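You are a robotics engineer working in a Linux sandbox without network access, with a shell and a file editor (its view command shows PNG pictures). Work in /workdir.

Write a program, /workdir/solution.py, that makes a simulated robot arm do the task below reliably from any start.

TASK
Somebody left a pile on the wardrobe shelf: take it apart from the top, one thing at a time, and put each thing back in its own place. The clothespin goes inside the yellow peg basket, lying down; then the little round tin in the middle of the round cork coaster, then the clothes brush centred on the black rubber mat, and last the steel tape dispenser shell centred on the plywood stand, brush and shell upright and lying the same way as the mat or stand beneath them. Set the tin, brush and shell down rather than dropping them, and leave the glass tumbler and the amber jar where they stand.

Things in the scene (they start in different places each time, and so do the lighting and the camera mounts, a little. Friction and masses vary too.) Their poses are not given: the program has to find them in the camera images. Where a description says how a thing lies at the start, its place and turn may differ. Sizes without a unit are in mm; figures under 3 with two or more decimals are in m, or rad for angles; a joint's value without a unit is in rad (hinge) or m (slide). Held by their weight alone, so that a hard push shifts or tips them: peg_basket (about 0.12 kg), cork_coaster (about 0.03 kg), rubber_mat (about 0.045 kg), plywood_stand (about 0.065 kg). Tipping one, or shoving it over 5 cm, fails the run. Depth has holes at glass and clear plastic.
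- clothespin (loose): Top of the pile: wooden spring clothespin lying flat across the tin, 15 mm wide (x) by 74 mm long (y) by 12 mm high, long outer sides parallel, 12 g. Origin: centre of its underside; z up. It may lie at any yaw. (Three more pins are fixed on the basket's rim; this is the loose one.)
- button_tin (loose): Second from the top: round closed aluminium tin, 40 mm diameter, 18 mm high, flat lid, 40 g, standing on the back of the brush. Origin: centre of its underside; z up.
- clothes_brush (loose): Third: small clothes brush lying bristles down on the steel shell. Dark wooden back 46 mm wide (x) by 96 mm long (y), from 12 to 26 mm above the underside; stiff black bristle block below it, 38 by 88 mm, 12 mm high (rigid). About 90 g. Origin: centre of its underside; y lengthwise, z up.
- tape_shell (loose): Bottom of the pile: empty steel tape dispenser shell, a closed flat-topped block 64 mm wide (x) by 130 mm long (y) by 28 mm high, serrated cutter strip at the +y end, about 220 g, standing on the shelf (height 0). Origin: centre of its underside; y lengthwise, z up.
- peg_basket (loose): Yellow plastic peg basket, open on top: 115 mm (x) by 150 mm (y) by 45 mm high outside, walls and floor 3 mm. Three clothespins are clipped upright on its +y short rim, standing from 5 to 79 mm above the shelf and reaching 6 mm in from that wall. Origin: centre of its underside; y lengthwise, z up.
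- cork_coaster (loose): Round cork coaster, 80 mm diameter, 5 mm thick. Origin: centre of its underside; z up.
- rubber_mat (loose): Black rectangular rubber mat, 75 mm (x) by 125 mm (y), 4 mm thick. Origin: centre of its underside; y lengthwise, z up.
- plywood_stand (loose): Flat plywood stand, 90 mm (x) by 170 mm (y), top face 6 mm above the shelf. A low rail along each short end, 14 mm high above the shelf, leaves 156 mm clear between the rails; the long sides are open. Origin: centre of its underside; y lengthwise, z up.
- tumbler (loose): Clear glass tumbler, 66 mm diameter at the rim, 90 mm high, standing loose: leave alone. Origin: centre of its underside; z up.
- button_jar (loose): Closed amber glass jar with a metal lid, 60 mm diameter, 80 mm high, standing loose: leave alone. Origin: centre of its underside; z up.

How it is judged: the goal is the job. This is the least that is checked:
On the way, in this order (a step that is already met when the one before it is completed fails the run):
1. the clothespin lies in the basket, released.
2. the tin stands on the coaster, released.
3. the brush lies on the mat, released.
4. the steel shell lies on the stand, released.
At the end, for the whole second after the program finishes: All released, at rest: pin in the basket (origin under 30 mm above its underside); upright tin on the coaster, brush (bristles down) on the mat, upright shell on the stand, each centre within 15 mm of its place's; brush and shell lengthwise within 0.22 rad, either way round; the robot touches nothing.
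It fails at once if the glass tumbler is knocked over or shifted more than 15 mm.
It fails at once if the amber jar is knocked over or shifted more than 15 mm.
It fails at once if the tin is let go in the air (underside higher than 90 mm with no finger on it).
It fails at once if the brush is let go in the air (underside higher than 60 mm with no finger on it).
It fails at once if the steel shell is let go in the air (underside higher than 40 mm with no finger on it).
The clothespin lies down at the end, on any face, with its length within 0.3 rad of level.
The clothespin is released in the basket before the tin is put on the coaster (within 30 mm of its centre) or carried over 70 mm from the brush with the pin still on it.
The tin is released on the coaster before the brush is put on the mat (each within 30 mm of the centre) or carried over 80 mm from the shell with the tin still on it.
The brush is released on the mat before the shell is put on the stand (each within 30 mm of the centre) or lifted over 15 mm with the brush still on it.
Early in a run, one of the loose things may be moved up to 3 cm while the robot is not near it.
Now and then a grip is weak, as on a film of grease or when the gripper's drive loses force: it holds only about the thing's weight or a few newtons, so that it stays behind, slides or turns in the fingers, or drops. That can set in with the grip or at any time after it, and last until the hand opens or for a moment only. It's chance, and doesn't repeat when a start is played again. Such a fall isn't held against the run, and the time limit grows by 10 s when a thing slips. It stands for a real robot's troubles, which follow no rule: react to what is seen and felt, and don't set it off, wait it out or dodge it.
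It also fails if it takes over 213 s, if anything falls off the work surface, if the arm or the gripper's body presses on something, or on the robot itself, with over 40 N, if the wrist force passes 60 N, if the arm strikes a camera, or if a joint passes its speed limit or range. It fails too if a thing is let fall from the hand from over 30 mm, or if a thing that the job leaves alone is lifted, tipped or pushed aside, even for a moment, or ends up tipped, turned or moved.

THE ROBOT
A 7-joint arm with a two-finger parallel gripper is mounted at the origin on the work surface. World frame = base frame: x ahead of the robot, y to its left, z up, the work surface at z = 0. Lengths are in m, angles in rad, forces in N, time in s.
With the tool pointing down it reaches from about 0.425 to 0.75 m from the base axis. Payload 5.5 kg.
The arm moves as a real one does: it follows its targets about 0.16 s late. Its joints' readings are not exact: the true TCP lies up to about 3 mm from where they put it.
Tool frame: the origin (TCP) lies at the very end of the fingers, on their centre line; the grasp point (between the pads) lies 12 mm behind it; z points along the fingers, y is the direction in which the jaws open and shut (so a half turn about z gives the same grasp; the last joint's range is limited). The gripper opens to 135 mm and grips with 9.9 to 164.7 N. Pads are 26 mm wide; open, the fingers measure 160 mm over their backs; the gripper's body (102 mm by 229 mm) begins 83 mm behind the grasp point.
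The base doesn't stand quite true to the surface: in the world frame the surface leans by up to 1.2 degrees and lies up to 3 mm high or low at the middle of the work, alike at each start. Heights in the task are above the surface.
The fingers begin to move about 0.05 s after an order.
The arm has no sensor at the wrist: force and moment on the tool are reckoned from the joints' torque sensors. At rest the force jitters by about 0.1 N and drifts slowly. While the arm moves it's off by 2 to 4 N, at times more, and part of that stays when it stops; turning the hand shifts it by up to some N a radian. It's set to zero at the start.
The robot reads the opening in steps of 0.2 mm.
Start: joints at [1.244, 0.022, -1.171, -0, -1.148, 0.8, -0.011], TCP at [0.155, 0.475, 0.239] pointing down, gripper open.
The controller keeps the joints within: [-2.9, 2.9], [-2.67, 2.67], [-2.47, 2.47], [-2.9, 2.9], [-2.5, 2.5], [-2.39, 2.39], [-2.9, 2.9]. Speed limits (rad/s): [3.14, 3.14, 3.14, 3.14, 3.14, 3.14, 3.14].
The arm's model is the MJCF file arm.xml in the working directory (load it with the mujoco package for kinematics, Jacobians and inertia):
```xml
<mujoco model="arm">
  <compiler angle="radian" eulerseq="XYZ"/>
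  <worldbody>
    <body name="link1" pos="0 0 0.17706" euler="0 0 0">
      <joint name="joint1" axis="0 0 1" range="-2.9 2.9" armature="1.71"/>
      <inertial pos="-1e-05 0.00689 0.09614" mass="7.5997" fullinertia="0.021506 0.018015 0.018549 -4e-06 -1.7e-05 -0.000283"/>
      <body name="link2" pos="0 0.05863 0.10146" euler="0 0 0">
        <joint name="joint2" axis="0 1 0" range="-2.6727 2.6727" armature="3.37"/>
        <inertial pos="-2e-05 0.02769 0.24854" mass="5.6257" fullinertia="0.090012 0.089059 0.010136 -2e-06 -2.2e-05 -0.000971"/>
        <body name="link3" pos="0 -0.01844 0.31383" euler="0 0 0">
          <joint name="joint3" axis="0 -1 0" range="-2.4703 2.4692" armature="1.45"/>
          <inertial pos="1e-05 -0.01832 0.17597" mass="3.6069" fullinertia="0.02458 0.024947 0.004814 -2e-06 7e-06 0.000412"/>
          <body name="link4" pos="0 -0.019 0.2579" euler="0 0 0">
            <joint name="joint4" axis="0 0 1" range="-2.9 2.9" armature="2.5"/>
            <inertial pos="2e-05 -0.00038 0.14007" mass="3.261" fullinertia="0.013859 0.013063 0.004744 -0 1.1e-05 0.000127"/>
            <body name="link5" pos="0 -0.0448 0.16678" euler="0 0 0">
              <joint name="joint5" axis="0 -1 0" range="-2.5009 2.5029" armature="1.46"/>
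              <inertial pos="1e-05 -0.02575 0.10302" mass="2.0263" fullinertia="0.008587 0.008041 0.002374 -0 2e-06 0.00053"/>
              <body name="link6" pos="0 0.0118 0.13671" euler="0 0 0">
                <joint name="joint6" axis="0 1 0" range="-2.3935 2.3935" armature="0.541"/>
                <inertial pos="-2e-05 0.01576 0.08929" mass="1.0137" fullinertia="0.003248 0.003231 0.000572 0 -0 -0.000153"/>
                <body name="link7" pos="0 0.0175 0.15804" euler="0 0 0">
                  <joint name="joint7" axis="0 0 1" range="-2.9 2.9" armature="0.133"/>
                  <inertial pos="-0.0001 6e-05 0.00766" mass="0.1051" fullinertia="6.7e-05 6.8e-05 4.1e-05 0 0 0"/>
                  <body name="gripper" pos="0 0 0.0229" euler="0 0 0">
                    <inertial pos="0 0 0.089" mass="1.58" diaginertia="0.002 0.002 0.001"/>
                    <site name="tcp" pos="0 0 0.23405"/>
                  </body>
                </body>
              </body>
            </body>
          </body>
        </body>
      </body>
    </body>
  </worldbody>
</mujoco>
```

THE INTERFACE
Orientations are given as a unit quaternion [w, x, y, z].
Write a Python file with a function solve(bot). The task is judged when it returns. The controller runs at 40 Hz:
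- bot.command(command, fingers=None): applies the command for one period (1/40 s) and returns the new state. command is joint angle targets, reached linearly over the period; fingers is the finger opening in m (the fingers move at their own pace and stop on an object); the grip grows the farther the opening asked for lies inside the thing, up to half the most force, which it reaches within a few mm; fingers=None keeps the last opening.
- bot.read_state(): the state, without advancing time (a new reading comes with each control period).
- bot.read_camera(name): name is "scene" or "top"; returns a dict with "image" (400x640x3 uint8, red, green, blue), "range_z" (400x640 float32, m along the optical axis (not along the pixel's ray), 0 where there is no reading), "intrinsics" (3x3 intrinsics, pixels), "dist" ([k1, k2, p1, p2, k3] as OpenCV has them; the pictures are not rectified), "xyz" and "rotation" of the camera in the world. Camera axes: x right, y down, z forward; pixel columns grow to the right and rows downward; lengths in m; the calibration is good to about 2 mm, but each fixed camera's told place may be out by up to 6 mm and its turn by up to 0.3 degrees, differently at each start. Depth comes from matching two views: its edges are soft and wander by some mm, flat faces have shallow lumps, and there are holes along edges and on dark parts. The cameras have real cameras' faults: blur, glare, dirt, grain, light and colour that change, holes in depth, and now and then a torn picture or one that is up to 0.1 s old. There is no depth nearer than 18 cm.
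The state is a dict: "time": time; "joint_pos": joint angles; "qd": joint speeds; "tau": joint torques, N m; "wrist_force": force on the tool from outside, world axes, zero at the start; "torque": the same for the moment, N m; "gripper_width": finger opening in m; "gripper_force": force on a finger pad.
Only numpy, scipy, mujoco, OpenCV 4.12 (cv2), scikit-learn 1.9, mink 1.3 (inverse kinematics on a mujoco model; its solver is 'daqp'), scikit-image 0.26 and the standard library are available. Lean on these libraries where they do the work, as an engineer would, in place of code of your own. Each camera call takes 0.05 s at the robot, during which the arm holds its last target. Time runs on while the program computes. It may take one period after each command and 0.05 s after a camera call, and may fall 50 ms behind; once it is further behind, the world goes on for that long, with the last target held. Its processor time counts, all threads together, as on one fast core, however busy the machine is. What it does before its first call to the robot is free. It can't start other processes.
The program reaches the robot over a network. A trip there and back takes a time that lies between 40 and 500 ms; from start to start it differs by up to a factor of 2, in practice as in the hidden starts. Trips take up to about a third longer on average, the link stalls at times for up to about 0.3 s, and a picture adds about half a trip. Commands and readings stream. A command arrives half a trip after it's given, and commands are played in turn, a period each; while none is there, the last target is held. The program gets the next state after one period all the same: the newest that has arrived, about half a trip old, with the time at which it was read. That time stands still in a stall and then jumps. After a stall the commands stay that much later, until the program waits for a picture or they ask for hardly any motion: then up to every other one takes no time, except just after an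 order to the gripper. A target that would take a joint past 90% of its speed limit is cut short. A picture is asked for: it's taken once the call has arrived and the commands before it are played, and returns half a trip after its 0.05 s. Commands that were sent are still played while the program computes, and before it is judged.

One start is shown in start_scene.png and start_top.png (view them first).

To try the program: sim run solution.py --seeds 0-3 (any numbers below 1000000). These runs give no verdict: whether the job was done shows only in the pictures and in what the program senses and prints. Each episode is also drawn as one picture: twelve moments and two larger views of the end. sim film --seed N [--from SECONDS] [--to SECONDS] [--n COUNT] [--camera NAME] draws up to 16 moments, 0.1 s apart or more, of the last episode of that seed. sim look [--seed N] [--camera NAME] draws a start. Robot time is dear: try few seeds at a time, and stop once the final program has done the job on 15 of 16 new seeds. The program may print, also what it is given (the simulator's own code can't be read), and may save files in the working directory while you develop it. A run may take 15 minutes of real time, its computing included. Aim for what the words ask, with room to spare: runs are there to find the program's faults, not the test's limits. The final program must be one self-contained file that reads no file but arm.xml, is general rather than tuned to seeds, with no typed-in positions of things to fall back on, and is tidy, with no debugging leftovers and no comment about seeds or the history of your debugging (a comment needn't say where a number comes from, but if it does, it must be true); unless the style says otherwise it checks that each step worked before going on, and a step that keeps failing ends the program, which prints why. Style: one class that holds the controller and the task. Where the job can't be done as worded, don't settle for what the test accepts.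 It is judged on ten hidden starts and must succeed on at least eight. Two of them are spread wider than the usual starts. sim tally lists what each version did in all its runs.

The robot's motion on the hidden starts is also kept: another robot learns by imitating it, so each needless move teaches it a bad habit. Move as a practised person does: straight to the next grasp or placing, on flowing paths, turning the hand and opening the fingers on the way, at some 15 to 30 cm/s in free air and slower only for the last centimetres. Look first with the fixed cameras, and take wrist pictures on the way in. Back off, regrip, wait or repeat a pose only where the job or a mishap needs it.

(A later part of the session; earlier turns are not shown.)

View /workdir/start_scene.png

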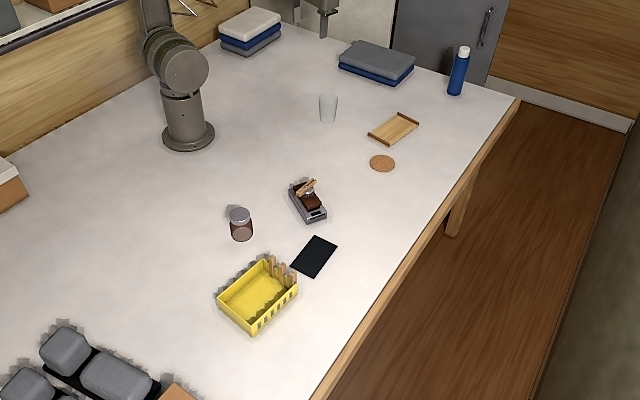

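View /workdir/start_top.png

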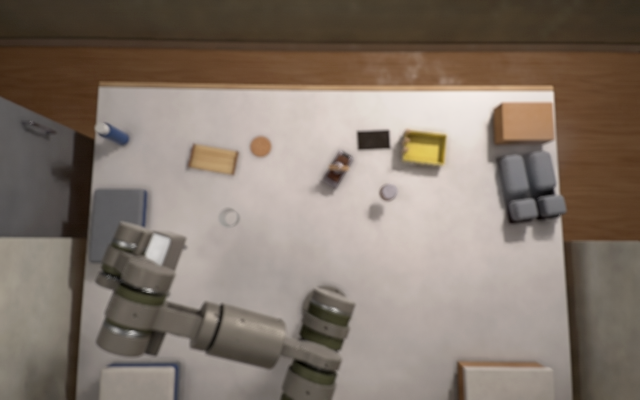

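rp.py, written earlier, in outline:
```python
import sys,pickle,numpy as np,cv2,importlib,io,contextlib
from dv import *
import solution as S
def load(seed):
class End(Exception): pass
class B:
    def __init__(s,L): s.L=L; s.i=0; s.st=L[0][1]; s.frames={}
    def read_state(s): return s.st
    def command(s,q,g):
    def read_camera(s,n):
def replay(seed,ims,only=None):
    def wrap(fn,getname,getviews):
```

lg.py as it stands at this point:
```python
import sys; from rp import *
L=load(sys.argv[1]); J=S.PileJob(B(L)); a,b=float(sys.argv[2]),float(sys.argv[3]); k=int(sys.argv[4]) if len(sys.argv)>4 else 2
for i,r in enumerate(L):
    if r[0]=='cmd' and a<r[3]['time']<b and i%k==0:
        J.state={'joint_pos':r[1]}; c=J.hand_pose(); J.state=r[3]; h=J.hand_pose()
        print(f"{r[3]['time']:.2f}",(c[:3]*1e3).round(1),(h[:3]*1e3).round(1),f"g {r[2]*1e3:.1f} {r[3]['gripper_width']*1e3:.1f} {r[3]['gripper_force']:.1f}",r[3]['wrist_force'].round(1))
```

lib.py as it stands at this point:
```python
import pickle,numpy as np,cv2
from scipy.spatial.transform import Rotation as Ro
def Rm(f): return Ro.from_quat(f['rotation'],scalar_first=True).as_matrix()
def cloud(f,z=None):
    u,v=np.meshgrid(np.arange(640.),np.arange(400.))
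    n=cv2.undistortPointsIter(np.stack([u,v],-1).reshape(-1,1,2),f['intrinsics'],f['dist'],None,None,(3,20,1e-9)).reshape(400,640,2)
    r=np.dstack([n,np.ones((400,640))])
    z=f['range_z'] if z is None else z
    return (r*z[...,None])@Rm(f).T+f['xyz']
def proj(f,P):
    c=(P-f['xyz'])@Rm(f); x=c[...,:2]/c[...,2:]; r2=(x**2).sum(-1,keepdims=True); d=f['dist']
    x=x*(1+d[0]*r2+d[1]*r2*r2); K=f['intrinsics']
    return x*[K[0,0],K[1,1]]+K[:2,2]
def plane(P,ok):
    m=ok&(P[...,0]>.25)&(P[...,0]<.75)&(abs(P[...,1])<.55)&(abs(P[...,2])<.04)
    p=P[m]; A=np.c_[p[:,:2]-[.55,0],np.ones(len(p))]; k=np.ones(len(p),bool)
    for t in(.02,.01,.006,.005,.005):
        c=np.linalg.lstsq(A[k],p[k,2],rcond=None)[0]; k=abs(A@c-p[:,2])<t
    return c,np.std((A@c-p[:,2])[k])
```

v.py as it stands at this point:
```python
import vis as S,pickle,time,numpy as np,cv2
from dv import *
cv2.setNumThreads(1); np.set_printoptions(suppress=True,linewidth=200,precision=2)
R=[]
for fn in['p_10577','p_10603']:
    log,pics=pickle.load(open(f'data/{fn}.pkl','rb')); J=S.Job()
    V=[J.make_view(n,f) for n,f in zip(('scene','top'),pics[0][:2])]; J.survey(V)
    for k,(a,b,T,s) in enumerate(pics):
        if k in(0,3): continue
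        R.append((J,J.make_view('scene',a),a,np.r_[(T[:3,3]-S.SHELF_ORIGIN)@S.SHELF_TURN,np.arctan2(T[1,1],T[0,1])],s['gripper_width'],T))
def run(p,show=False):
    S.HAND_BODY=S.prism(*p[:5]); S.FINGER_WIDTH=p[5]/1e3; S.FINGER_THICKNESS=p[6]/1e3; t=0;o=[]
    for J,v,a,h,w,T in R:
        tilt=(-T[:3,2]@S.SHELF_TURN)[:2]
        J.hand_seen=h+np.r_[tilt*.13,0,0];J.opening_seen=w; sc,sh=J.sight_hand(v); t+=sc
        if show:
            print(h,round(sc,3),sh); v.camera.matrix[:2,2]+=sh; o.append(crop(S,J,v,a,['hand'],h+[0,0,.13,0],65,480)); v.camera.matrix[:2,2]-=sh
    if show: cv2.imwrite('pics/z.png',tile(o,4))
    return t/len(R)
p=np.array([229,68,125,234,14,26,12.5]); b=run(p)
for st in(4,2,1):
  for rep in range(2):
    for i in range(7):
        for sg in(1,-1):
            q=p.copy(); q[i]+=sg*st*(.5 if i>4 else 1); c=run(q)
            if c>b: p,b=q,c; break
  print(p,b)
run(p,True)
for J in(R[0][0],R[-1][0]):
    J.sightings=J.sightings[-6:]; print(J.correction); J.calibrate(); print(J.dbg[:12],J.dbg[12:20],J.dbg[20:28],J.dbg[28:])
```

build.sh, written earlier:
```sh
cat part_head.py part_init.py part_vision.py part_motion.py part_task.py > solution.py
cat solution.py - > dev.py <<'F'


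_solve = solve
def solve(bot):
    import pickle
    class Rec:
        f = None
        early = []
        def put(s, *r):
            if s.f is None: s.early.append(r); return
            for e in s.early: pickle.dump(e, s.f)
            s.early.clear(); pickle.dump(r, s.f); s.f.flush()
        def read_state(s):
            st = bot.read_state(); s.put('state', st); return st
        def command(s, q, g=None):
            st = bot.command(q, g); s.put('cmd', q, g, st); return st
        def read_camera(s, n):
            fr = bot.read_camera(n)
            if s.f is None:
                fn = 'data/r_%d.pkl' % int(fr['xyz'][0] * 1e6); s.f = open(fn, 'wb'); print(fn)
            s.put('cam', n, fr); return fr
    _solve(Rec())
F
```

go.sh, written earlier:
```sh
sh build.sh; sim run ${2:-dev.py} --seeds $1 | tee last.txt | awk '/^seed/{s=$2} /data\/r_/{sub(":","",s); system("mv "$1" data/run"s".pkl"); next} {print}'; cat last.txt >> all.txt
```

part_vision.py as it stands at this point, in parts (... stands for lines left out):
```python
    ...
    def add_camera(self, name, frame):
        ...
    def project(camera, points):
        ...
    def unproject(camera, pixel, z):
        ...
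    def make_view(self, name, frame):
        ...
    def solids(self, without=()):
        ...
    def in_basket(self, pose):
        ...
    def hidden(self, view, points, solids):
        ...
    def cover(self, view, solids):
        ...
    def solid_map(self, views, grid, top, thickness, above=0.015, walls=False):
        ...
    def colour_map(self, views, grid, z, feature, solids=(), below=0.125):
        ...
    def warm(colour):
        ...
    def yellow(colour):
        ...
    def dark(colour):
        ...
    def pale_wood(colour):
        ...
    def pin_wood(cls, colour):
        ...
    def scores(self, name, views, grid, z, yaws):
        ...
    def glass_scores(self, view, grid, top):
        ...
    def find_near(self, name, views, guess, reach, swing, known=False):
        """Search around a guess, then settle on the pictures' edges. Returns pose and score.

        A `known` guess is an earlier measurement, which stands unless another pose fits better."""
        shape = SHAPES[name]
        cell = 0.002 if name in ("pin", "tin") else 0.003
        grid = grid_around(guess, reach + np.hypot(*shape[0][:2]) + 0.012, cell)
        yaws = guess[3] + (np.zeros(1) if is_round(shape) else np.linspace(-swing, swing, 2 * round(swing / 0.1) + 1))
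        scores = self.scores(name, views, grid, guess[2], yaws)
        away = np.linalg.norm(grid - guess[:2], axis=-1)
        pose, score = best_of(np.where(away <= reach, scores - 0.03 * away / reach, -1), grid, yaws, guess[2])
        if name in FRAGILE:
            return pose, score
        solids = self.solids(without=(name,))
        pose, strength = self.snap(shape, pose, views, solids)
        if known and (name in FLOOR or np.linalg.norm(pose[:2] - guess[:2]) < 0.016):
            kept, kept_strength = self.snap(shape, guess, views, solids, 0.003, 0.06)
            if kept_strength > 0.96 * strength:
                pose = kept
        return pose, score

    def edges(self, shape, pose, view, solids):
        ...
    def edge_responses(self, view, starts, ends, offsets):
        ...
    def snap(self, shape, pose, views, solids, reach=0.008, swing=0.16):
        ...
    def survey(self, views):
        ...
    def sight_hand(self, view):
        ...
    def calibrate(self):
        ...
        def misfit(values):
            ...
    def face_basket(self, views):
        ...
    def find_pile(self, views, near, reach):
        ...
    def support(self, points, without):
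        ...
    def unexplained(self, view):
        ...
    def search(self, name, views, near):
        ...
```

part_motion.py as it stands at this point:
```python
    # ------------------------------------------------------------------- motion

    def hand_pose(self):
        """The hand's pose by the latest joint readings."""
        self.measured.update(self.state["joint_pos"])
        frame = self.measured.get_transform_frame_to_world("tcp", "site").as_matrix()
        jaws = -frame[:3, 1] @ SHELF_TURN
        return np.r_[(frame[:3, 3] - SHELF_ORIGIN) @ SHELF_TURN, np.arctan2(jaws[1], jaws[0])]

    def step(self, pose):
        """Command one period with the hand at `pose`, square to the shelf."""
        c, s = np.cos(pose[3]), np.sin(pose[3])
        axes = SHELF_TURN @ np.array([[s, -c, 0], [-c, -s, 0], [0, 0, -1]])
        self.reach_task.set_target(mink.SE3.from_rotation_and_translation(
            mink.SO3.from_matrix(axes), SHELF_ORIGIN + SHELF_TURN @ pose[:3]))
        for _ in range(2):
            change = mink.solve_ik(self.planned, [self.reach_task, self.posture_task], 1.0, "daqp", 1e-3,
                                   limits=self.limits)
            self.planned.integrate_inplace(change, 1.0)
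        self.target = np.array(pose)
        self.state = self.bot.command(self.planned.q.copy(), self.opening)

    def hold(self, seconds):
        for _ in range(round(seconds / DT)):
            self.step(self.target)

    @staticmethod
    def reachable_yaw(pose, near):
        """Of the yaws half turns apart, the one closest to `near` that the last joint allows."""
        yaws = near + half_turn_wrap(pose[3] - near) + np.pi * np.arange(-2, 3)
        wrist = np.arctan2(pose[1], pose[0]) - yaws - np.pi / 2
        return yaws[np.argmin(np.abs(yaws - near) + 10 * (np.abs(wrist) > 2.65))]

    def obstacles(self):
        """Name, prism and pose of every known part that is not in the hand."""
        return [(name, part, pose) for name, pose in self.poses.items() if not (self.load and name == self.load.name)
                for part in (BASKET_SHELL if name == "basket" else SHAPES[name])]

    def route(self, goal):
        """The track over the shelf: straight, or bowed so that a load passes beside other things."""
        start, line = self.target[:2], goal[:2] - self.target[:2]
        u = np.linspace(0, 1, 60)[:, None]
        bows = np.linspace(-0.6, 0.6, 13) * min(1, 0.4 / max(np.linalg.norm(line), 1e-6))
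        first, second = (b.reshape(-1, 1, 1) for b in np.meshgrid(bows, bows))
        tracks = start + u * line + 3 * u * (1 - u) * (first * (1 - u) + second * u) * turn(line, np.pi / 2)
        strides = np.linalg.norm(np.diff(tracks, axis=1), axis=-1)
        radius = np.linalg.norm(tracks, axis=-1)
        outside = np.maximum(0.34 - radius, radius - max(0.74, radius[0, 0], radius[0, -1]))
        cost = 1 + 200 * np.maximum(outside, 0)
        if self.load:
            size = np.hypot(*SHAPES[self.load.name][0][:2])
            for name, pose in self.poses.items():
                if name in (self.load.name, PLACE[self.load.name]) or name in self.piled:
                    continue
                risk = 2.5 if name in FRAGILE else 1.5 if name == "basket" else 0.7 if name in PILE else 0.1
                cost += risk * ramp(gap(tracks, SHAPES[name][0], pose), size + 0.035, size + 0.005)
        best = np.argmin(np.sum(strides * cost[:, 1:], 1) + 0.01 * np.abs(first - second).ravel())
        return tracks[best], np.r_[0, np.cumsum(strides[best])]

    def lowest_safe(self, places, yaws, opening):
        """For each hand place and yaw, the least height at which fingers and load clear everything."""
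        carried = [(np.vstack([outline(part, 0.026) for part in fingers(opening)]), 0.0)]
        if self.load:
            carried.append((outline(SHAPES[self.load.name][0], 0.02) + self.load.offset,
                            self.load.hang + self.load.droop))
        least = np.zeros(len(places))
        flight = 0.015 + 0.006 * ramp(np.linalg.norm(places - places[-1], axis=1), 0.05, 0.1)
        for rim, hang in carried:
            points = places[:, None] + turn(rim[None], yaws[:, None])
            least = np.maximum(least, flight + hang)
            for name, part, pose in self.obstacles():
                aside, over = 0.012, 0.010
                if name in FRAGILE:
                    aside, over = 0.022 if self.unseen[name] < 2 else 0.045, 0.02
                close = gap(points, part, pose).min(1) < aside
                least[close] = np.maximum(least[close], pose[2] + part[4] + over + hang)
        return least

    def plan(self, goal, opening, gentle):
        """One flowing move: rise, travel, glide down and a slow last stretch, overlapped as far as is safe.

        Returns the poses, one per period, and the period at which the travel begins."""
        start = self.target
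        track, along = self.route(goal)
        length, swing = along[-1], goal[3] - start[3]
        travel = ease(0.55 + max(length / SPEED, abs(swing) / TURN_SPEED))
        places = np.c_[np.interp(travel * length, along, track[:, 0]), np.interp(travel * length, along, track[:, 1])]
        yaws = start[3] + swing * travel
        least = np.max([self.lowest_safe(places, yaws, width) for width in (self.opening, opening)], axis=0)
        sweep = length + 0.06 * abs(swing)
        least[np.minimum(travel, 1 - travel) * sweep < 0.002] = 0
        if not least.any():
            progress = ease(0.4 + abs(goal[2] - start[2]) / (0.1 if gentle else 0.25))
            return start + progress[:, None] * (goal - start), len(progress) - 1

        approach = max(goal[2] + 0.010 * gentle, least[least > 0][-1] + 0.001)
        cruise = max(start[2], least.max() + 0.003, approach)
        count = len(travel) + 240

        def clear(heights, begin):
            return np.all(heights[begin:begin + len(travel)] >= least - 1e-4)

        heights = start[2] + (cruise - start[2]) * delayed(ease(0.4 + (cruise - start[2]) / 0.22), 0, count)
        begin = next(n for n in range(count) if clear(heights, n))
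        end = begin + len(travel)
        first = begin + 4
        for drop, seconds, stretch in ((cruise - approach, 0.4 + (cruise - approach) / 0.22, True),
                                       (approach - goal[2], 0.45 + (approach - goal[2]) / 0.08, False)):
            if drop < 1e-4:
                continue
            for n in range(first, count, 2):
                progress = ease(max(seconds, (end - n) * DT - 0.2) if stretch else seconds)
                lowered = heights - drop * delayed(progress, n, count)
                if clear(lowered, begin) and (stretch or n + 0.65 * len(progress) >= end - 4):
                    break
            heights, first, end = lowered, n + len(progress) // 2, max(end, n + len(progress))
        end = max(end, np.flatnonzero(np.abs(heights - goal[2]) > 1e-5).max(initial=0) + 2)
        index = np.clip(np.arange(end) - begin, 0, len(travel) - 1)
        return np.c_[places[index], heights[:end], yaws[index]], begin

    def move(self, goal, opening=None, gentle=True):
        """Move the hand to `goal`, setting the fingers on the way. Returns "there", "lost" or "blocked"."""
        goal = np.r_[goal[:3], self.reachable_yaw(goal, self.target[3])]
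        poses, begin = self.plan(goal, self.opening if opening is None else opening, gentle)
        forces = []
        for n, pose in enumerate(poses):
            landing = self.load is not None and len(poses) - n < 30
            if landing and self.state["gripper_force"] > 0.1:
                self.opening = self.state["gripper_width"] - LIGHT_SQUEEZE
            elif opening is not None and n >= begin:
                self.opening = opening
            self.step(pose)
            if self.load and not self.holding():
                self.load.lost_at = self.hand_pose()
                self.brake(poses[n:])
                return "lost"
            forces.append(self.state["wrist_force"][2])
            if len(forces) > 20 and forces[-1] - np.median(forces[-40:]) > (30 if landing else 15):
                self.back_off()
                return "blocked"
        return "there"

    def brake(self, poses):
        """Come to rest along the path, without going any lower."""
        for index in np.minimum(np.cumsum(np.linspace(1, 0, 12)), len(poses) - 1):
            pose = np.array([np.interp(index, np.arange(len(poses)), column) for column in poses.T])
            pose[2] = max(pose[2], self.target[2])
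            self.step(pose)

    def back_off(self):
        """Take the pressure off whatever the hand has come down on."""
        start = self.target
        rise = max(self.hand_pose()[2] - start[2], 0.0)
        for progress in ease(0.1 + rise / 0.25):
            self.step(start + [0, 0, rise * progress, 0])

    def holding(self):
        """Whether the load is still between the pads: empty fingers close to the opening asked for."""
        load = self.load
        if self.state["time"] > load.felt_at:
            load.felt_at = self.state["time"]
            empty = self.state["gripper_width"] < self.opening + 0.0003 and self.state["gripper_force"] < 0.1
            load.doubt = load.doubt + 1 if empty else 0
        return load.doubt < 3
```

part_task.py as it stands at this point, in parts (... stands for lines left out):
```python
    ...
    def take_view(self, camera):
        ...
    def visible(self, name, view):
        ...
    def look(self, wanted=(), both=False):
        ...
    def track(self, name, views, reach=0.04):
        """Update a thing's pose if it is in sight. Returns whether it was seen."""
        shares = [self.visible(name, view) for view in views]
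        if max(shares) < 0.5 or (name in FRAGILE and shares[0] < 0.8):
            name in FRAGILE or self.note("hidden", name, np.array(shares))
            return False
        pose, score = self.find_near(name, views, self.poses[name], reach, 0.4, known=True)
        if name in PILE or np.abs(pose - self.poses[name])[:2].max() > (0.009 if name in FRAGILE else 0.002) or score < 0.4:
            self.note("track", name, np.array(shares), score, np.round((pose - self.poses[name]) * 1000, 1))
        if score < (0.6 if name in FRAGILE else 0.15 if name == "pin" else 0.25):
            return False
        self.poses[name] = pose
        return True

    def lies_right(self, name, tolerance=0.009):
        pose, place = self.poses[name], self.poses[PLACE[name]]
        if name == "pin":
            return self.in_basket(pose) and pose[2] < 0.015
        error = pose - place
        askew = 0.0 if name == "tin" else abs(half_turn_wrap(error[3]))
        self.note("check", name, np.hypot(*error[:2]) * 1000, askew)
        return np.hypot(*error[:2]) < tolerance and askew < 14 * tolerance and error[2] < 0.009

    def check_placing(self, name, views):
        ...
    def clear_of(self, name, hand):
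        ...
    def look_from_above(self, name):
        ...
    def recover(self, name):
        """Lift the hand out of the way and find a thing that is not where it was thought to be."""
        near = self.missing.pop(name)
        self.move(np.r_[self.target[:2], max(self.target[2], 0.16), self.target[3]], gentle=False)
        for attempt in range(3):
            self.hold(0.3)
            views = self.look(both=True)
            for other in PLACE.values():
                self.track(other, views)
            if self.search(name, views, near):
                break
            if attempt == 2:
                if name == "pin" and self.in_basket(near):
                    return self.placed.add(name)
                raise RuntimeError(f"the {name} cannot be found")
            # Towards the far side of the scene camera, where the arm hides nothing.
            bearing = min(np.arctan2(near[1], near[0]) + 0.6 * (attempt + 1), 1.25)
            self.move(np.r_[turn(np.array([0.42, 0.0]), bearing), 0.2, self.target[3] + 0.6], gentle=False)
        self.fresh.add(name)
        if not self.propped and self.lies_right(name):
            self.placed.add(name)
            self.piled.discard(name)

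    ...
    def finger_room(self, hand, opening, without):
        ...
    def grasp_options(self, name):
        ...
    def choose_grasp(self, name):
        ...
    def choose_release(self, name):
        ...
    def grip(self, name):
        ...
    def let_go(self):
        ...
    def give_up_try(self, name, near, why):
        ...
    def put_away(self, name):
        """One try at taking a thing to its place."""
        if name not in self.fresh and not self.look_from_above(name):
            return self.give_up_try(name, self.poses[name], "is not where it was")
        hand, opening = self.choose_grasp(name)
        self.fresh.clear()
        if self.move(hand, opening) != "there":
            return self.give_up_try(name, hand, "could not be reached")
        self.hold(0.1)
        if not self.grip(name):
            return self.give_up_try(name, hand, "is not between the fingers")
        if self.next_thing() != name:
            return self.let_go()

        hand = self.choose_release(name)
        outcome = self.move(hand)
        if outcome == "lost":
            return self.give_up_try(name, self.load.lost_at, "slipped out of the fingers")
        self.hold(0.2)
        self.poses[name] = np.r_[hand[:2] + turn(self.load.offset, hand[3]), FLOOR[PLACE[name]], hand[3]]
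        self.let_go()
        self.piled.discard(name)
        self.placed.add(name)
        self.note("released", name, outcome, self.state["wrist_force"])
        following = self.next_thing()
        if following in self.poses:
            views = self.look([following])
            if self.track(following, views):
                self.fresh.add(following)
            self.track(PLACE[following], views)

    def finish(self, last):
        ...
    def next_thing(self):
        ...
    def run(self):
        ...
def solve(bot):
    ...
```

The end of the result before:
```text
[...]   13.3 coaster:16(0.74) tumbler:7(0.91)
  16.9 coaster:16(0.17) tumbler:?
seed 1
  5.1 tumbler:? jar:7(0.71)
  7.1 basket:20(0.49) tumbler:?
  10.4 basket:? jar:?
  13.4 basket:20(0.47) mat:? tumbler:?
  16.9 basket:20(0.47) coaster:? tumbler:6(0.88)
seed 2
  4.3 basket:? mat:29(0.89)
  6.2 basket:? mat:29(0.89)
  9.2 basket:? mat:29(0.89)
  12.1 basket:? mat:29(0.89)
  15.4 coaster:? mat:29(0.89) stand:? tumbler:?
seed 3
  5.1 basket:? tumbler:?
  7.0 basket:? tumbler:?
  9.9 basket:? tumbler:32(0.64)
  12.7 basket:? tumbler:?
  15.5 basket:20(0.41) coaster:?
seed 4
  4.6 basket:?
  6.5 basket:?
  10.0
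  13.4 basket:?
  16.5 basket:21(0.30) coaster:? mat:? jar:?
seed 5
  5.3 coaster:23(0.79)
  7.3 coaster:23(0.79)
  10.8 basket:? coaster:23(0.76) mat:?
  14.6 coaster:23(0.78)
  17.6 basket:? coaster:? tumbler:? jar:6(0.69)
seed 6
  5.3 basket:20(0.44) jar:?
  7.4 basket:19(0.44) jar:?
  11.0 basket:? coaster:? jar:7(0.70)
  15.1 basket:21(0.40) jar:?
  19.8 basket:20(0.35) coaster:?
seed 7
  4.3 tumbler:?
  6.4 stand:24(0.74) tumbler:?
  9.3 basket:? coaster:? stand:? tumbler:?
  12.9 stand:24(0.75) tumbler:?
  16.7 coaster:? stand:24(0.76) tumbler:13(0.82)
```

```bash
cd /workdir; python - <<'E'
def rep(s,a,b,n=1):
    assert s.count(a)>=1,a
    return s.replace(a,b)
s=open('part_vision.py').read()
s=rep(s,'''        pose, score = best_of(np.where(away <= reach, scores - 0.03 * away / reach, -1), grid, yaws, guess[2])
''','''        doubt = 0.03 * away / reach + (0.2 * (away > 0.005) if known and name in FRAGILE else 0)
        pose, score = best_of(np.where(away <= reach, scores - doubt, -1), grid, yaws, guess[2])
''')
s=rep(s,'''        if name in FRAGILE:
            return pose, score
''','''        if name in FRAGILE:
            return guess if known and np.linalg.norm(pose - guess) < 0.006 else pose, score
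''')
open('part_vision.py','w').write(s)
s=open('part_motion.py').read()
s=rep(s,'''0.045, 0.02
''','''0.045, 0.02
                elif name == "basket" and "pin" not in self.placed:
                    aside = 0.03  # it may have been shifted since it was last seen
''')
s=rep(s,"0.45 + (approach - goal[2]) / 0.08, False)","0.3 + 2.8 * np.sqrt(approach - goal[2]), False)")
open('part_motion.py','w').write(s)
s=open('part_task.py').read()
s=rep(s,'''            self.track(PLACE[following], views)
''','''            self.track_places(views)
''')
s=rep(s,'''            for other in PLACE.values():
                self.track(other, views)
''','''            self.track_places(views)
''')
s=rep(s,'''    def lies_right(''','''    def track_places(self, views):
        for name, place in PLACE.items():
            if name == "pin" or name not in self.placed:
                self.track(place, views)

    def lies_right(''')
s=rep(s,'''name in FRAGILE or self.note''','''name not in PILE or self.note''')
s=rep(s,"or score < 0.4:","or score < 0.2:")
open('part_task.py','w').write(s)
E
cat >> build.sh <<'E'
cat dev.py - > inj.py <<'F'


# Test harness: the first carry of each thing ends with a short fall at a wrong spot.
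_move = PileJob.move
def move(self, goal, opening=None, gentle=True):
    if not hasattr(self, 'rng'):
        self.rng = np.random.default_rng(int(self.cameras['scene'].told_place[0] * 1e7) + SALT); self.spoilt = set()
    if not self.load or self.load.name in self.spoilt:
        return _move(self, goal, opening, gentle)
    n = self.load.name; self.spoilt.add(n); r = self.rng
    while True:
        u = r.choice([r.uniform(0, .25), r.uniform(0, 1)])
        g = self.target + u * (goal - self.target); g[:2] += r.normal(0, .025, 2); g[3] = self.target[3] + r.normal(0, .4)
        if all(np.linalg.norm(g[:2] - self.poses[f][:2]) > .13 for f in FRAGILE) and (n == 'pin' or gap(g[:2], SHAPES['basket'][0], self.poses['basket']) > .06): break
    pts = np.vstack([turn(outline(SHAPES[n][0], .003), g[3]) * k + g[:2] for k in (1.1, .7, .3)])
    tips = turn(np.vstack([outline(p, .003) for p in fingers(self.opening + .006)]), g[3]) + g[:2]
    g[2] = max(self.support(pts, n).max() + self.load.hang + .004, self.support(tips, n).max() + .004)
    out = _move(self, g, opening, gentle); self.hold(.2)
    if self.load: self.load.lost_at = g + np.r_[r.normal(0, .02, 2), 0, 0]
    print('INJECT', n, np.round(g, 3), out)
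    return 'lost'
PileJob.move = move
SALT = 0
F
E
sh go.sh 8-11 inj.py | grep -v ' hand '
```

```text
seed 8: ran (76.18 s, 3.42 s of it while the program computed)
  peaks (forces smoothed over 0.04 s; joint_speed as a share of its limit): {'wrist_N': 12.21, 'joint_speed': 0.7}
  printed:
      0.77 {'basket': 0.69, 'coaster': 0.83, 'mat': 0.89, 'stand': 0.81, 'tumbler': 1.02, 'jar': 0.73, 'pin': 0.32}
      5.79 track pin [0.9167] 0.4436 [0. 0. 0. 0.]
      7.83 track basket [1.] 0.3956 [ 17.7   4.3   0.  -12. ]
      7.93 grip pin 0.0143 82.3536
    INJECT pin [ 0.426  0.091  0.01  -0.93 ] there
    The pin slipped out of the fingers; looking for it again.
     13.57 search pin [ 0.4245  0.0906  0.003  -1.1472] 0.3207 0.0008
     16.73 track tin [0.6667] 0.5887 [ 1.  -0.5  0.   0. ]
     18.98 grip tin 0.039 46.3142
    INJECT tin [ 0.503 -0.34   0.062 -0.895] there
    The tin slipped out of the fingers; looking for it again.
     22.43 search tin [ 0.4638 -0.2954  0.      0.    ] 0.6224 0.0009
     22.43 check tin 700.7207 0.0
     25.27 grip tin 0.039 45.9799
     29.43 released tin there [ 3.1323 -0.799  -0.0761]
     30.02 track brush [1.] 0.7805 [ 1.  -0.5  0.   0. ]
     34.90 track tin [1.] 0.5576 [3. 0. 0. 0.]
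     34.90 check tin 3.0 0.0
     34.98 grip brush 0.0457 73.4463
    INJECT brush [ 0.527 -0.378  0.039 -2.505] there
    The brush slipped out of the fingers; looking for it again.
     38.32 search brush [ 0.5251 -0.3805  0.028   0.6674] 0.4887 -0.0045
     38.32 check brush 264.0556 0.7287
     40.87 grip brush 0.0457 71.7207
     43.19 released brush there [ 6.7347 11.596  -0.0142]
     43.62 track shell [1.] 0.6675 [ 3.   1.5  0.  20. ]
     46.83 track brush [1.] 0.7473 [  2.5  -1.5   0.  -10. ]
     46.83 check brush 3.6056 0.02
     46.92 grip shell 0.064 4.3013
    INJECT shell [ 0.695  0.192  0.026 -2.803] lost
    The shell slipped out of the fingers; looking for it again.
     50.62 search shell [ 0.4352  0.1669  0.003  -1.5148] 0.2095 -0.0086
     50.62 check shell 233.2881 1.5535
    The shell is not between the fingers; looking for it again.
     57.62 track basket [1.     0.2778] 0.3699 [ 1.4 -2.1  0.  54. ]
     57.62 search shell [0.2846 0.2956 0.     0.5796] 0.3418 0.003
     57.62 check shell 381.1044 0.5063
    The shell is not between the fingers; looking for it again.
     63.46 search shell [0.3795 0.3237 0.023  0.6063] 0.3287 0.023
    The shell is not between the fingers; looking for it again.
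     69.05 search shell [0.3824 0.3198 0.023  0.6063] 0.3319 0.023
    The shell is not between the fingers; looking for it again.
     74.51 search shell [0.3827 0.3195 0.023  0.6036] 0.3287 0.023
    Stopped: the shell is still not in its place after 5 tries
seed 9: stopped at 33.77 s: the force at the wrist passed 60 N (33.77 s, 2.25 s of it while the program computed)
  peaks (forces smoothed over 0.04 s; joint_speed as a share of its limit): {'wrist_N': 62.49, 'joint_speed': 0.53}
  printed:
      0.62 {'basket': 0.63, 'coaster': 0.78, 'mat': 0.82, 'stand': 0.75, 'tumbler': 0.98, 'jar': 0.73, 'pin': 0.32}
      4.49 track pin [1.] 0.4361 [0. 0. 0. 0.]
      6.40 grip pin 0.0143 82.3478
    INJECT pin [ 0.515 -0.044  0.079  0.888] there
    The pin slipped out of the fingers; looking for it again.
      9.63 track coaster [1.     0.4375] 0.7851 [-13.7  19.7   0.    0. ]
      9.63 search pin [ 0.5362 -0.0058  0.      1.1472] 0.6391 -0.002
     13.70 grip pin 0.0113 60.1931
     16.18 released pin there [-6.0756 -0.0247  0.0779]
     16.52 track tin [1.] 0.6365 [-0.5  1.   0.   0. ]
     19.66 grip tin 0.039 45.548
    INJECT tin [ 0.536 -0.036  0.062 -2.824] there
    The tin slipped out of the fingers; looking for it again.
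     22.88 search tin [ 0.5422 -0.0356  0.0185  0.    ] 0.3378 0.0185
    The tin is not between the fingers; looking for it again.
     28.14 search tin [ 0.5401 -0.0374  0.0185  0.    ] 0.2999 0.0185
    The tin could not be reached; looking for it again.
     32.29 search tin [ 0.4777 -0.0598  0.0521  0.    ] 0.3212 0.0241
seed 10: ran (63.94 s, 2.97 s of it while the program computed)
  peaks (forces smoothed over 0.04 s; joint_speed as a share of its limit): {'wrist_N': 15.59, 'joint_speed': 0.5}
  printed:
      0.91 {'basket': 0.67, 'coaster': 0.84, 'mat': 0.92, 'stand': 0.79, 'tumbler': 1.12, 'jar': 0.75, 'pin': 0.36}
      5.17 track pin [1.] 0.3969 [0. 0. 0. 0.]
      7.30 grip pin 0.0143 82.3526
    INJECT pin [ 0.597 -0.046  0.079 -1.056] there
    The pin slipped out of the fingers; looking for it again.
     10.77 track stand [1.     0.6176] 0.7821 [-14.1  10.3   0.   12. ]
     10.77 search pin [ 0.5967 -0.0485  0.0703 -1.0859] 0.268 0.0163
     13.35 grip pin 0.0143 82.3531
    The pin slipped out of the fingers; looking for it again.
     16.88 search pin [ 0.5957 -0.0535  0.072  -1.0352] 0.3212 -0.0041
     19.83 grip pin 0.0143 82.3503
     22.71 released pin there [-0.3024 -1.5147  0.9047]
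     23.31 track tin [1.] 0.6094 [-0.5  1.   0.   0. ]
     23.31 track basket [0.7222] 0.197 [-0.5  1.5  0.   0. ]
     27.61 grip tin 0.039 45.8782
    INJECT tin [ 0.556 -0.076  0.058  0.628] there
    The tin slipped out of the fingers; looking for it again.
     31.57 search tin [ 0.5382 -0.0835  0.      0.    ] 0.7084 -0.0007
     31.57 check tin 142.5645 0.0
     35.84 grip tin 0.039 45.8048
     37.82 released tin there [0.6342 2.4621 0.0334]
     38.42 track brush [1.] 0.6849 [0.5 0.  0.  0. ]
     42.16 grip brush 0.0457 71.4579
    INJECT brush [ 0.609 -0.291  0.015 -2.936] there
    The brush slipped out of the fingers; looking for it again.
     46.78 search brush [ 0.6037 -0.2882  0.004   0.2291] 0.6904 0.0028
     46.78 check brush 7.6747 0.118
     49.27 track shell [0.8462] 0.6065 [ 0.1  0.5  0.  68. ]
     51.85 track brush [1. 1.] 0.6967 [ 0.  -0.5  0.  10. ]
     51.85 check brush 7.7268 0.108
     51.99 grip shell 0.0635 57.5559
    INJECT shell [ 0.61  -0.012  0.02  -2.937] there
    The shell slipped out of the fingers; looking for it again.
     56.03 search shell [ 0.61   -0.0147  0.      0.2705] 0.7164 0.0006
     56.03 check shell 113.1876 0.068
     58.74 track tin [0.6667] 0.4331 [-4.2 -0.2  0.   0. ]
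     58.74 check tin 5.2086 0.0
     58.83 grip shell 0.0644 80.6606
     60.87 released shell there [ 4.1415  1.0611 -1.5174]
     62.36 track tin [1.] 0.6546 [ 4.7 -4.7  0.   0. ]
     62.36 check tin 5.3668 0.0
     62.36 track brush [1.] 0.7062 [0. 0. 0. 0.]
     62.36 check brush 7.7268 0.108
     62.36 track shell [0.9615] 0.6195 [-0.4  0.   0.  -6. ]
     62.36 check shell 1.2083 0.006
    Done: everything is in its place.
seed 11: ran (61.63 s, 2.74 s of it while the program computed)
  peaks (forces smoothed over 0.04 s; joint_speed as a share of its limit): {'wrist_N': 23.35, 'joint_speed': 0.38}
  printed:
      0.78 {'basket': 0.46, 'coaster': 0.84, 'mat': 0.89, 'stand': 0.66, 'tumbler': 0.93, 'jar': 0.74, 'pin': 0.29}
      4.58 track pin [1.] 0.5712 [ 1. -1.  0. 50.]
      6.58 track basket [1.] 0.4653 [  5.9 -20.6   0.   -6. ]
      6.69 grip pin 0.0143 82.3472
    INJECT pin [ 0.62  -0.066  0.007 -0.717] there
    The pin slipped out of the fingers; looking for it again.
     10.77 search pin [ 0.6246 -0.0662  0.     -0.6829] 0.5877 -0.0038
     13.62 grip pin 0.0143 82.3314
     16.11 released pin there [ 0.6537 -0.8811  2.1812]
     17.05 track tin [0. 1.] 0.2047 [-0.5  0.5  0.   0. ]
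     19.63 track tin [1.] 0.5416 [-0.5  1.   0.   0. ]
     21.57 grip tin 0.039 45.9219
    INJECT tin [ 0.548  0.023  0.062 -0.781] there
    The tin slipped out of the fingers; looking for it again.
     25.19 search tin [0.5493 0.0232 0.0533 0.    ] 0.4626 0.0253
     27.78 grip tin 0.039 46.6514
     31.08 released tin there [-0.3252 -0.2112  2.7161]
     31.56 track brush [1.] 0.6144 [ 1.  -0.5  0.  30. ]
     35.83 track tin [1. 1.] 0.7797 [1.5 1.  0.  0. ]
     35.83 check tin 1.8028 0.0
     35.92 grip brush 0.046 79.2836
    INJECT brush [0.566 0.133 0.039 0.555] there
    The brush slipped out of the fingers; looking for it again.
     39.75 search brush [0.5641 0.1382 0.0217 0.5321] 0.4543 0.0217
     42.69 grip brush 0.046 82.3034
     45.07 released brush there [ 0.906  -1.521  -0.0675]
     45.55 track shell [1.] 0.6271 [ -0.5   0.    0.  -10. ]
     49.41 track brush [0.3889 1.    ] 0.5521 [ 2.  -2.5  0.  20. ]
     49.41 check brush 3.5355 0.01
     49.58 grip shell 0.0638 72.5709
    INJECT shell [ 0.542 -0.009  0.018 -0.315] there
    The shell slipped out of the fingers; looking for it again.
     53.50 search shell [ 0.5403 -0.008   0.     -0.3005] 0.4675 0.0044
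     53.50 check shell 129.927 0.3151
     56.63 grip shell 0.0642 81.7914
     58.71 released shell there [ 1.6543 -0.6598 -0.2844]
     60.07 track tin [1.] 0.7633 [0. 0. 0. 0.]
     60.07 check tin 1.8028 0.0
     60.07 track brush [1.] 0.7089 [ 0.5  0.   0.  10. ]
     60.07 check brush 3.9051 0.02
     60.07 track shell [0.8846] 0.5206 [ 0.1 -0.3  0.  56. ]
     60.07 check shell 0.6708 0.056
    Done: everything is in its place.
seed 8 drawn, picture: /workdir/pics/film_35_8.png
seed 9 drawn, picture: /workdir/pics/film_35_9.png
seed 10 drawn, picture: /workdir/pics/film_35_10.png
seed 11 drawn, picture: /workdir/pics/film_35_11.png
4 run
```

```bash
cd /workdir; cat > fr.py <<'E'
from rp import *
ims=[]
for a in sys.argv[1:]:
    seed,t,x,y=a.split(','); L=load(seed); J=S.PileJob(B(L))
    for n in('scene','top'):
        c=[(abs(L[i+1][1]['time']-float(t)),i) for i,r in enumerate(L) if r[0]=='cam' and r[1]==n]; f=L[min(c)[1]][2]
        v=J.make_view(n,f); ims.append(crop(S,J,v,f,[],[float(x),float(y),.02],50,400))
        h=cv2.applyColorMap(np.clip((np.nan_to_num(v.height)+.01)/.1*255,0,255).astype('u1'),cv2.COLORMAP_TURBO); h[np.isnan(v.height)]=0
        ims.append(crop(S,J,v,{'image':h[...,::-1]},[],[float(x),float(y),.02],50,400))
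cv2.imwrite('pics/z.png',tile(ims,4))
E
python fr.py 8,13.5,.43,.09 8,50.5,.55,-.35 9,22.8,.54,-.03 9,32.2,.54,-.03 11,39.7,.56,.13; python lg.py 8 46.5 49.2 4
```

View /workdir/pics/z.png

```text
46.92 [ 515.5 -381.     8. ] [ 515.7 -381.8    8.3] g 62.0 64.0 4.3 [ 2.4 12.9  0.1]
47.02 [ 515.5 -381.     9.3] [ 515.7 -381.8    8.4] g 62.8 64.0 4.3 [ 2.4 13.   0.1]
47.12 [ 515.5 -381.    15.8] [ 515.7 -381.8    8.4] g 62.8 64.0 4.3 [ 2.4 13.   0. ]
47.23 [ 516.3 -380.6   26.2] [ 515.7 -381.8    8.3] g 62.8 64.0 4.3 [ 2.4 13.   0. ]
47.33 [ 521.2 -377.9   34. ] [ 515.7 -381.8    8.3] g 62.8 64.0 4.3 [ 2.4 13.  -0. ]
47.43 [ 532.5 -371.6   36.3] [ 515.7 -381.8    8.3] g 62.8 64.0 4.3 [ 2.4 13.   0. ]
47.53 [ 550.2 -360.7   36.3] [ 515.3 -381.5    9.4] g 62.8 64.0 4.2 [ 3.8 12.9 -2.6]
47.63 [ 572.4 -345.1   36.3] [ 514.1 -380.7   16.2] g 62.8 64.0 4.3 [ 2.7 13.7 -2.7]
47.73 [ 595.2 -326.    36.3] [ 518.3 -379.7   26. ] g 62.8 63.8 3.8 [-0.2 10.5 -2.3]
47.83 [ 616.2 -304.8   36.3] [ 529.5 -374.1   36.2] g 62.8 62.8 0.0 [ 0.2 11.3  0.7]
47.93 [ 632.5 -284.8   36.3] [ 546.2 -363.7   39. ] g 62.8 62.8 0.0 [-0.2 11.9  0.4]
48.03 [ 641.  -272.5   36.3] [ 566.9 -349.4   39.5] g 62.8 62.8 0.0 [ 0.3 10.5  0.4]
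48.13 [ 643.3 -269.1   36.3] [ 588.8 -331.5   39.6] g 62.8 62.8 0.0 [ 1.1 12.1 -0.3]
48.23 [ 643.3 -269.1   36.3] [ 609.6 -311.2   39.6] g 62.8 62.8 0.0 [ 2.  12.  -1.4]
48.33 [ 643.3 -269.1   36.3] [ 626.  -292.2   39.6] g 62.8 62.8 0.0 [ 1.5 11.5 -1.2]
48.43 [ 643.3 -269.1   36.3] [ 636.1 -278.7   39.4] g 74.8 62.8 0.0 [ 1.5 12.8 -1. ]
48.52 [ 643.3 -269.1   36.3] [ 640.4 -272.9   38.7] g 74.8 62.8 0.0 [ 1.9 12.5 -1. ]
48.63 [ 643.3 -269.1   37.5] [ 642.1 -270.7   37.7] g 74.8 62.8 0.0 [ 1.1 11.3 -0.9]
48.73 [ 643.3 -269.1   44.8] [ 642.5 -270.1   37.1] g 74.8 70.2 0.0 [ 0.9 11.2 -0.6]
48.83 [ 643.2 -269.1   60.7] [ 642.7 -269.9   36.7] g 74.8 74.4 0.0 [ 0.9 11.1 -0.5]
48.93 [ 643.2 -269.1   84.6] [ 642.9 -269.7   36.6] g 74.8 74.8 0.0 [ 0.7 11.  -0.7]
49.03 [ 643.2 -269.1  111.7] [ 642.9 -269.5   37.7] g 74.8 74.8 0.0 [ 1.1 11.3 -1.7]
49.12 [ 643.2 -269.1  135.6] [ 643.3 -269.5   41.9] g 74.8 74.8 0.0 [ 0.8 11.9 -3.5]
```

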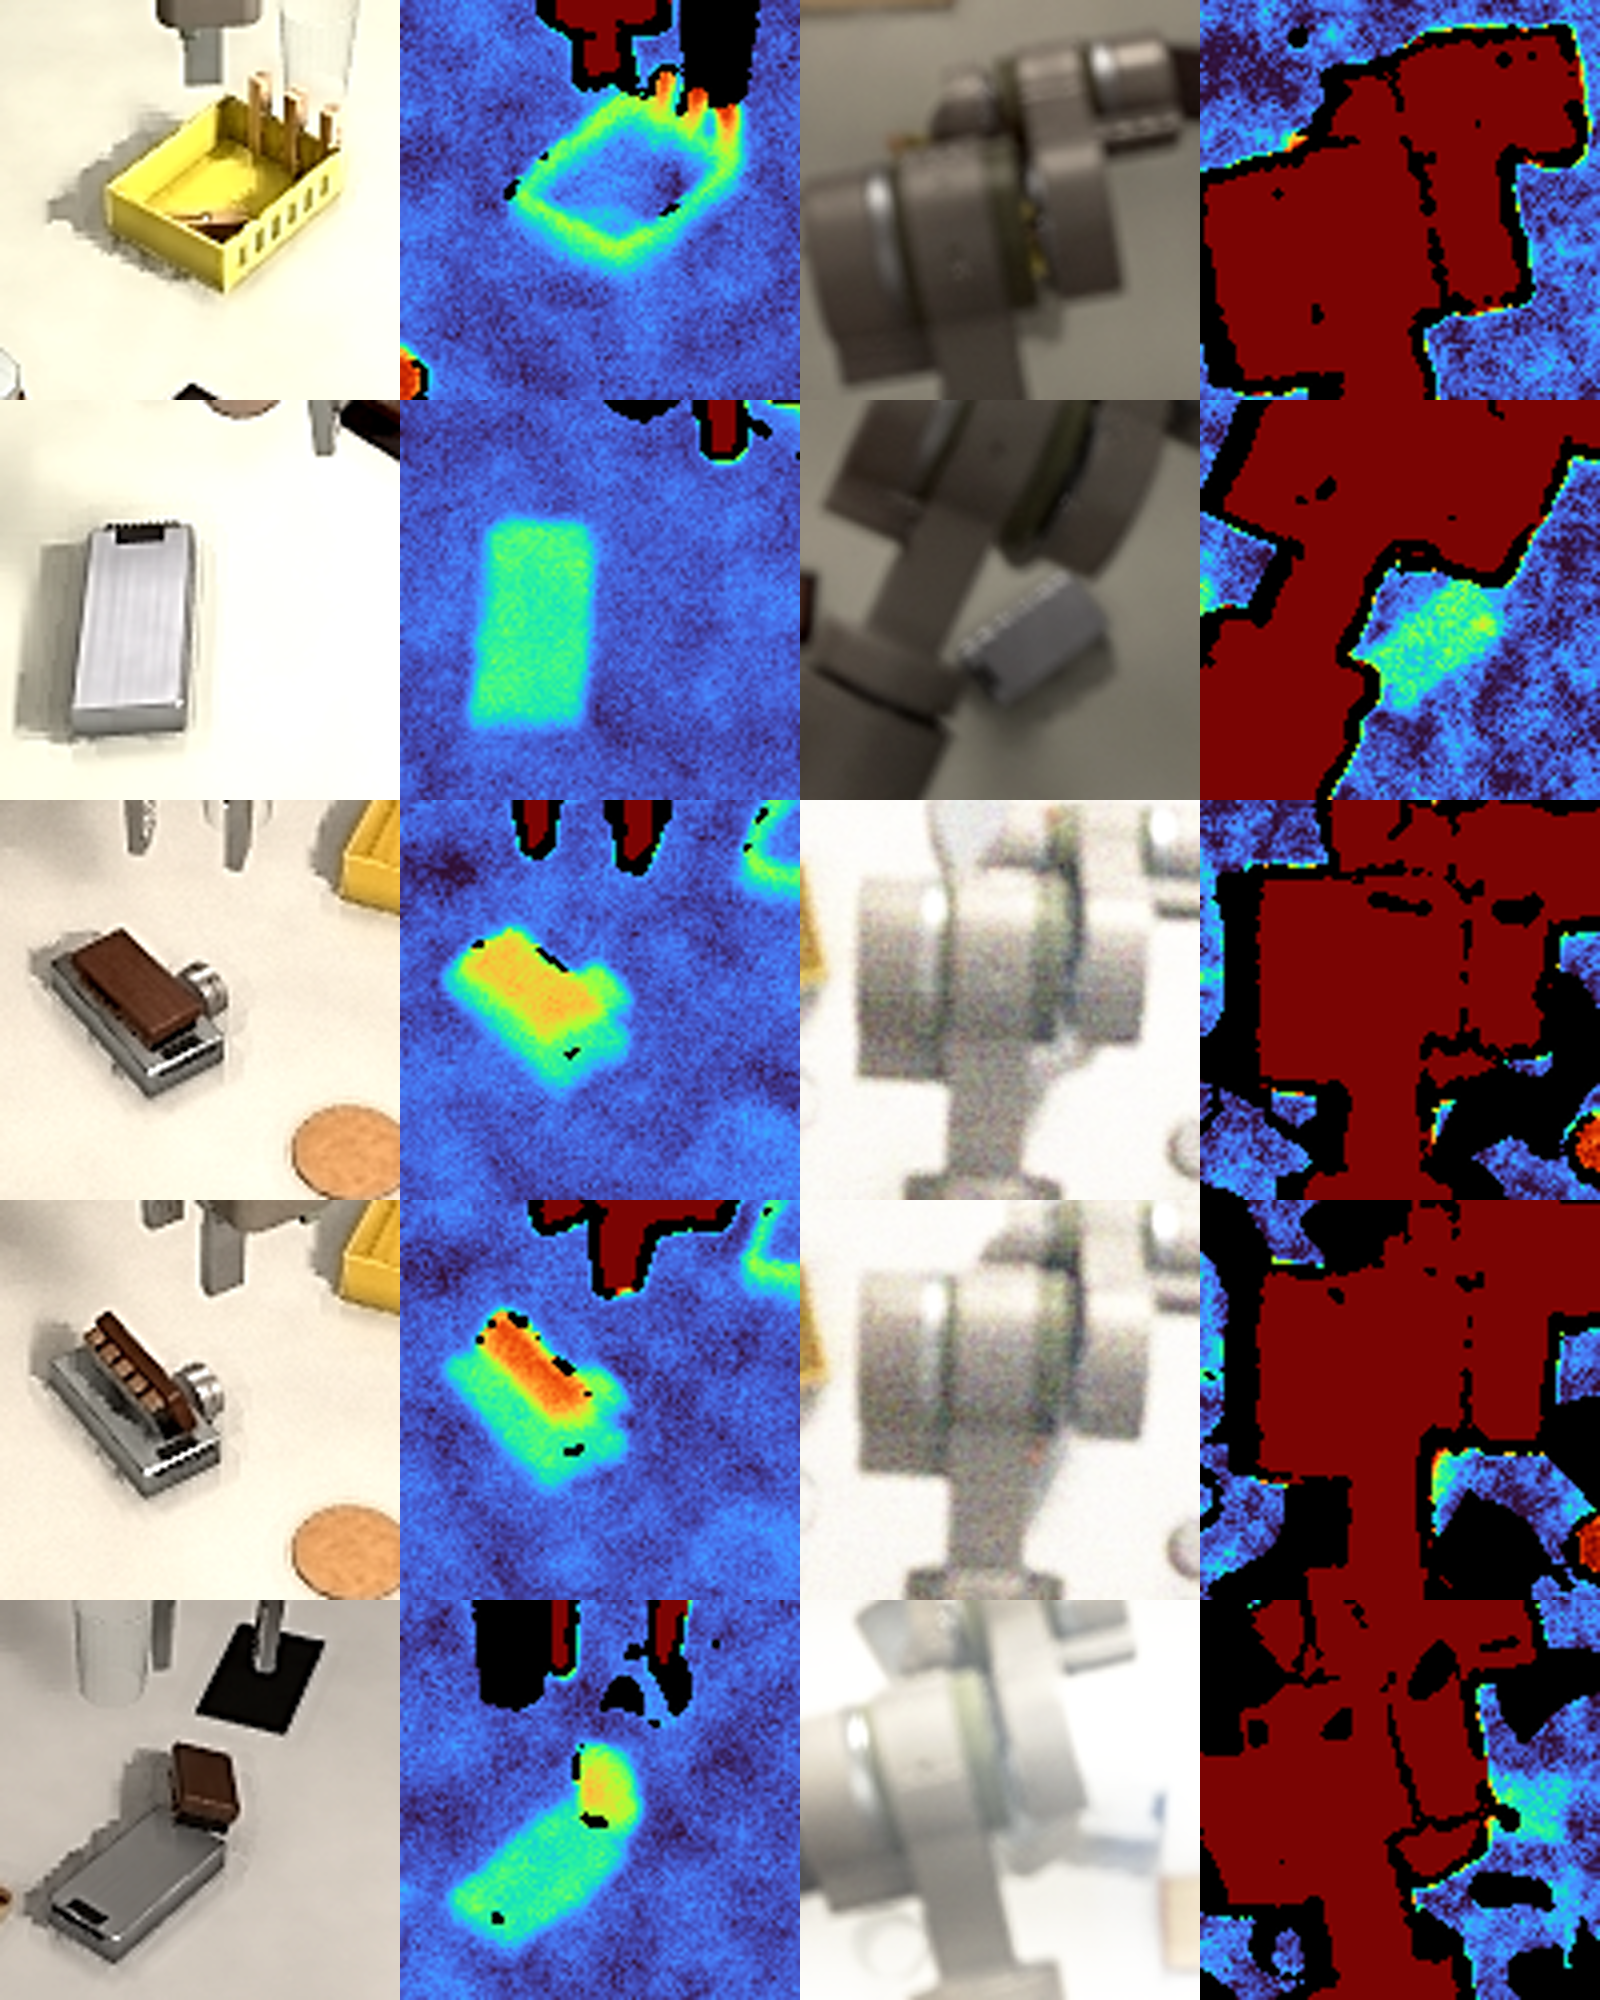

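```bash
cd /workdir; cat > v.py <<'E'
from lib import *
for s in (2,10):
  f=pickle.load(open(f'data/s{s}.pkl','rb'))['top'][0]; z=cv2.medianBlur(f['range_z'],5); P=cloud(f,z)[z>0]
  for sg in(-1,1):
    for y in np.arange(.52,.74,.03):
        m=(abs(P[:,1]*sg-y)<.015)&(P[:,0]>.3)&(P[:,0]<.8)&(P[:,2]<.3); print(round(sg*y,2),np.percentile(P[m,2],99).round(3),end=' | ')
    print()
E
python v.py; python fr.py 8,34.9,.55,.37 8,22.4,.46,-.3 10,31.5,.54,-.08 11,60,.43,-.38
```

```text
-0.52 0.021 | -0.55 0.02 | -0.58 0.019 | -0.61 0.056 | -0.64 0.106 | -0.67 0.106 | -0.7 0.106 | -0.73 0.108 | 
0.52 0.04 | 0.55 0.01 | 0.58 0.01 | 0.61 0.007 | 0.64 0.032 | 0.67 0.065 | 0.7 0.064 | 0.73 0.148 | 
-0.52 0.019 | -0.55 0.018 | -0.58 0.016 | -0.61 0.065 | -0.64 0.101 | -0.67 0.103 | -0.7 0.105 | -0.73 0.105 | 
0.52 0.012 | 0.55 0.008 | 0.58 0.009 | 0.61 0.007 | 0.64 0.03 | 0.67 0.065 | 0.7 0.07 | 0.73 0.127 |
```

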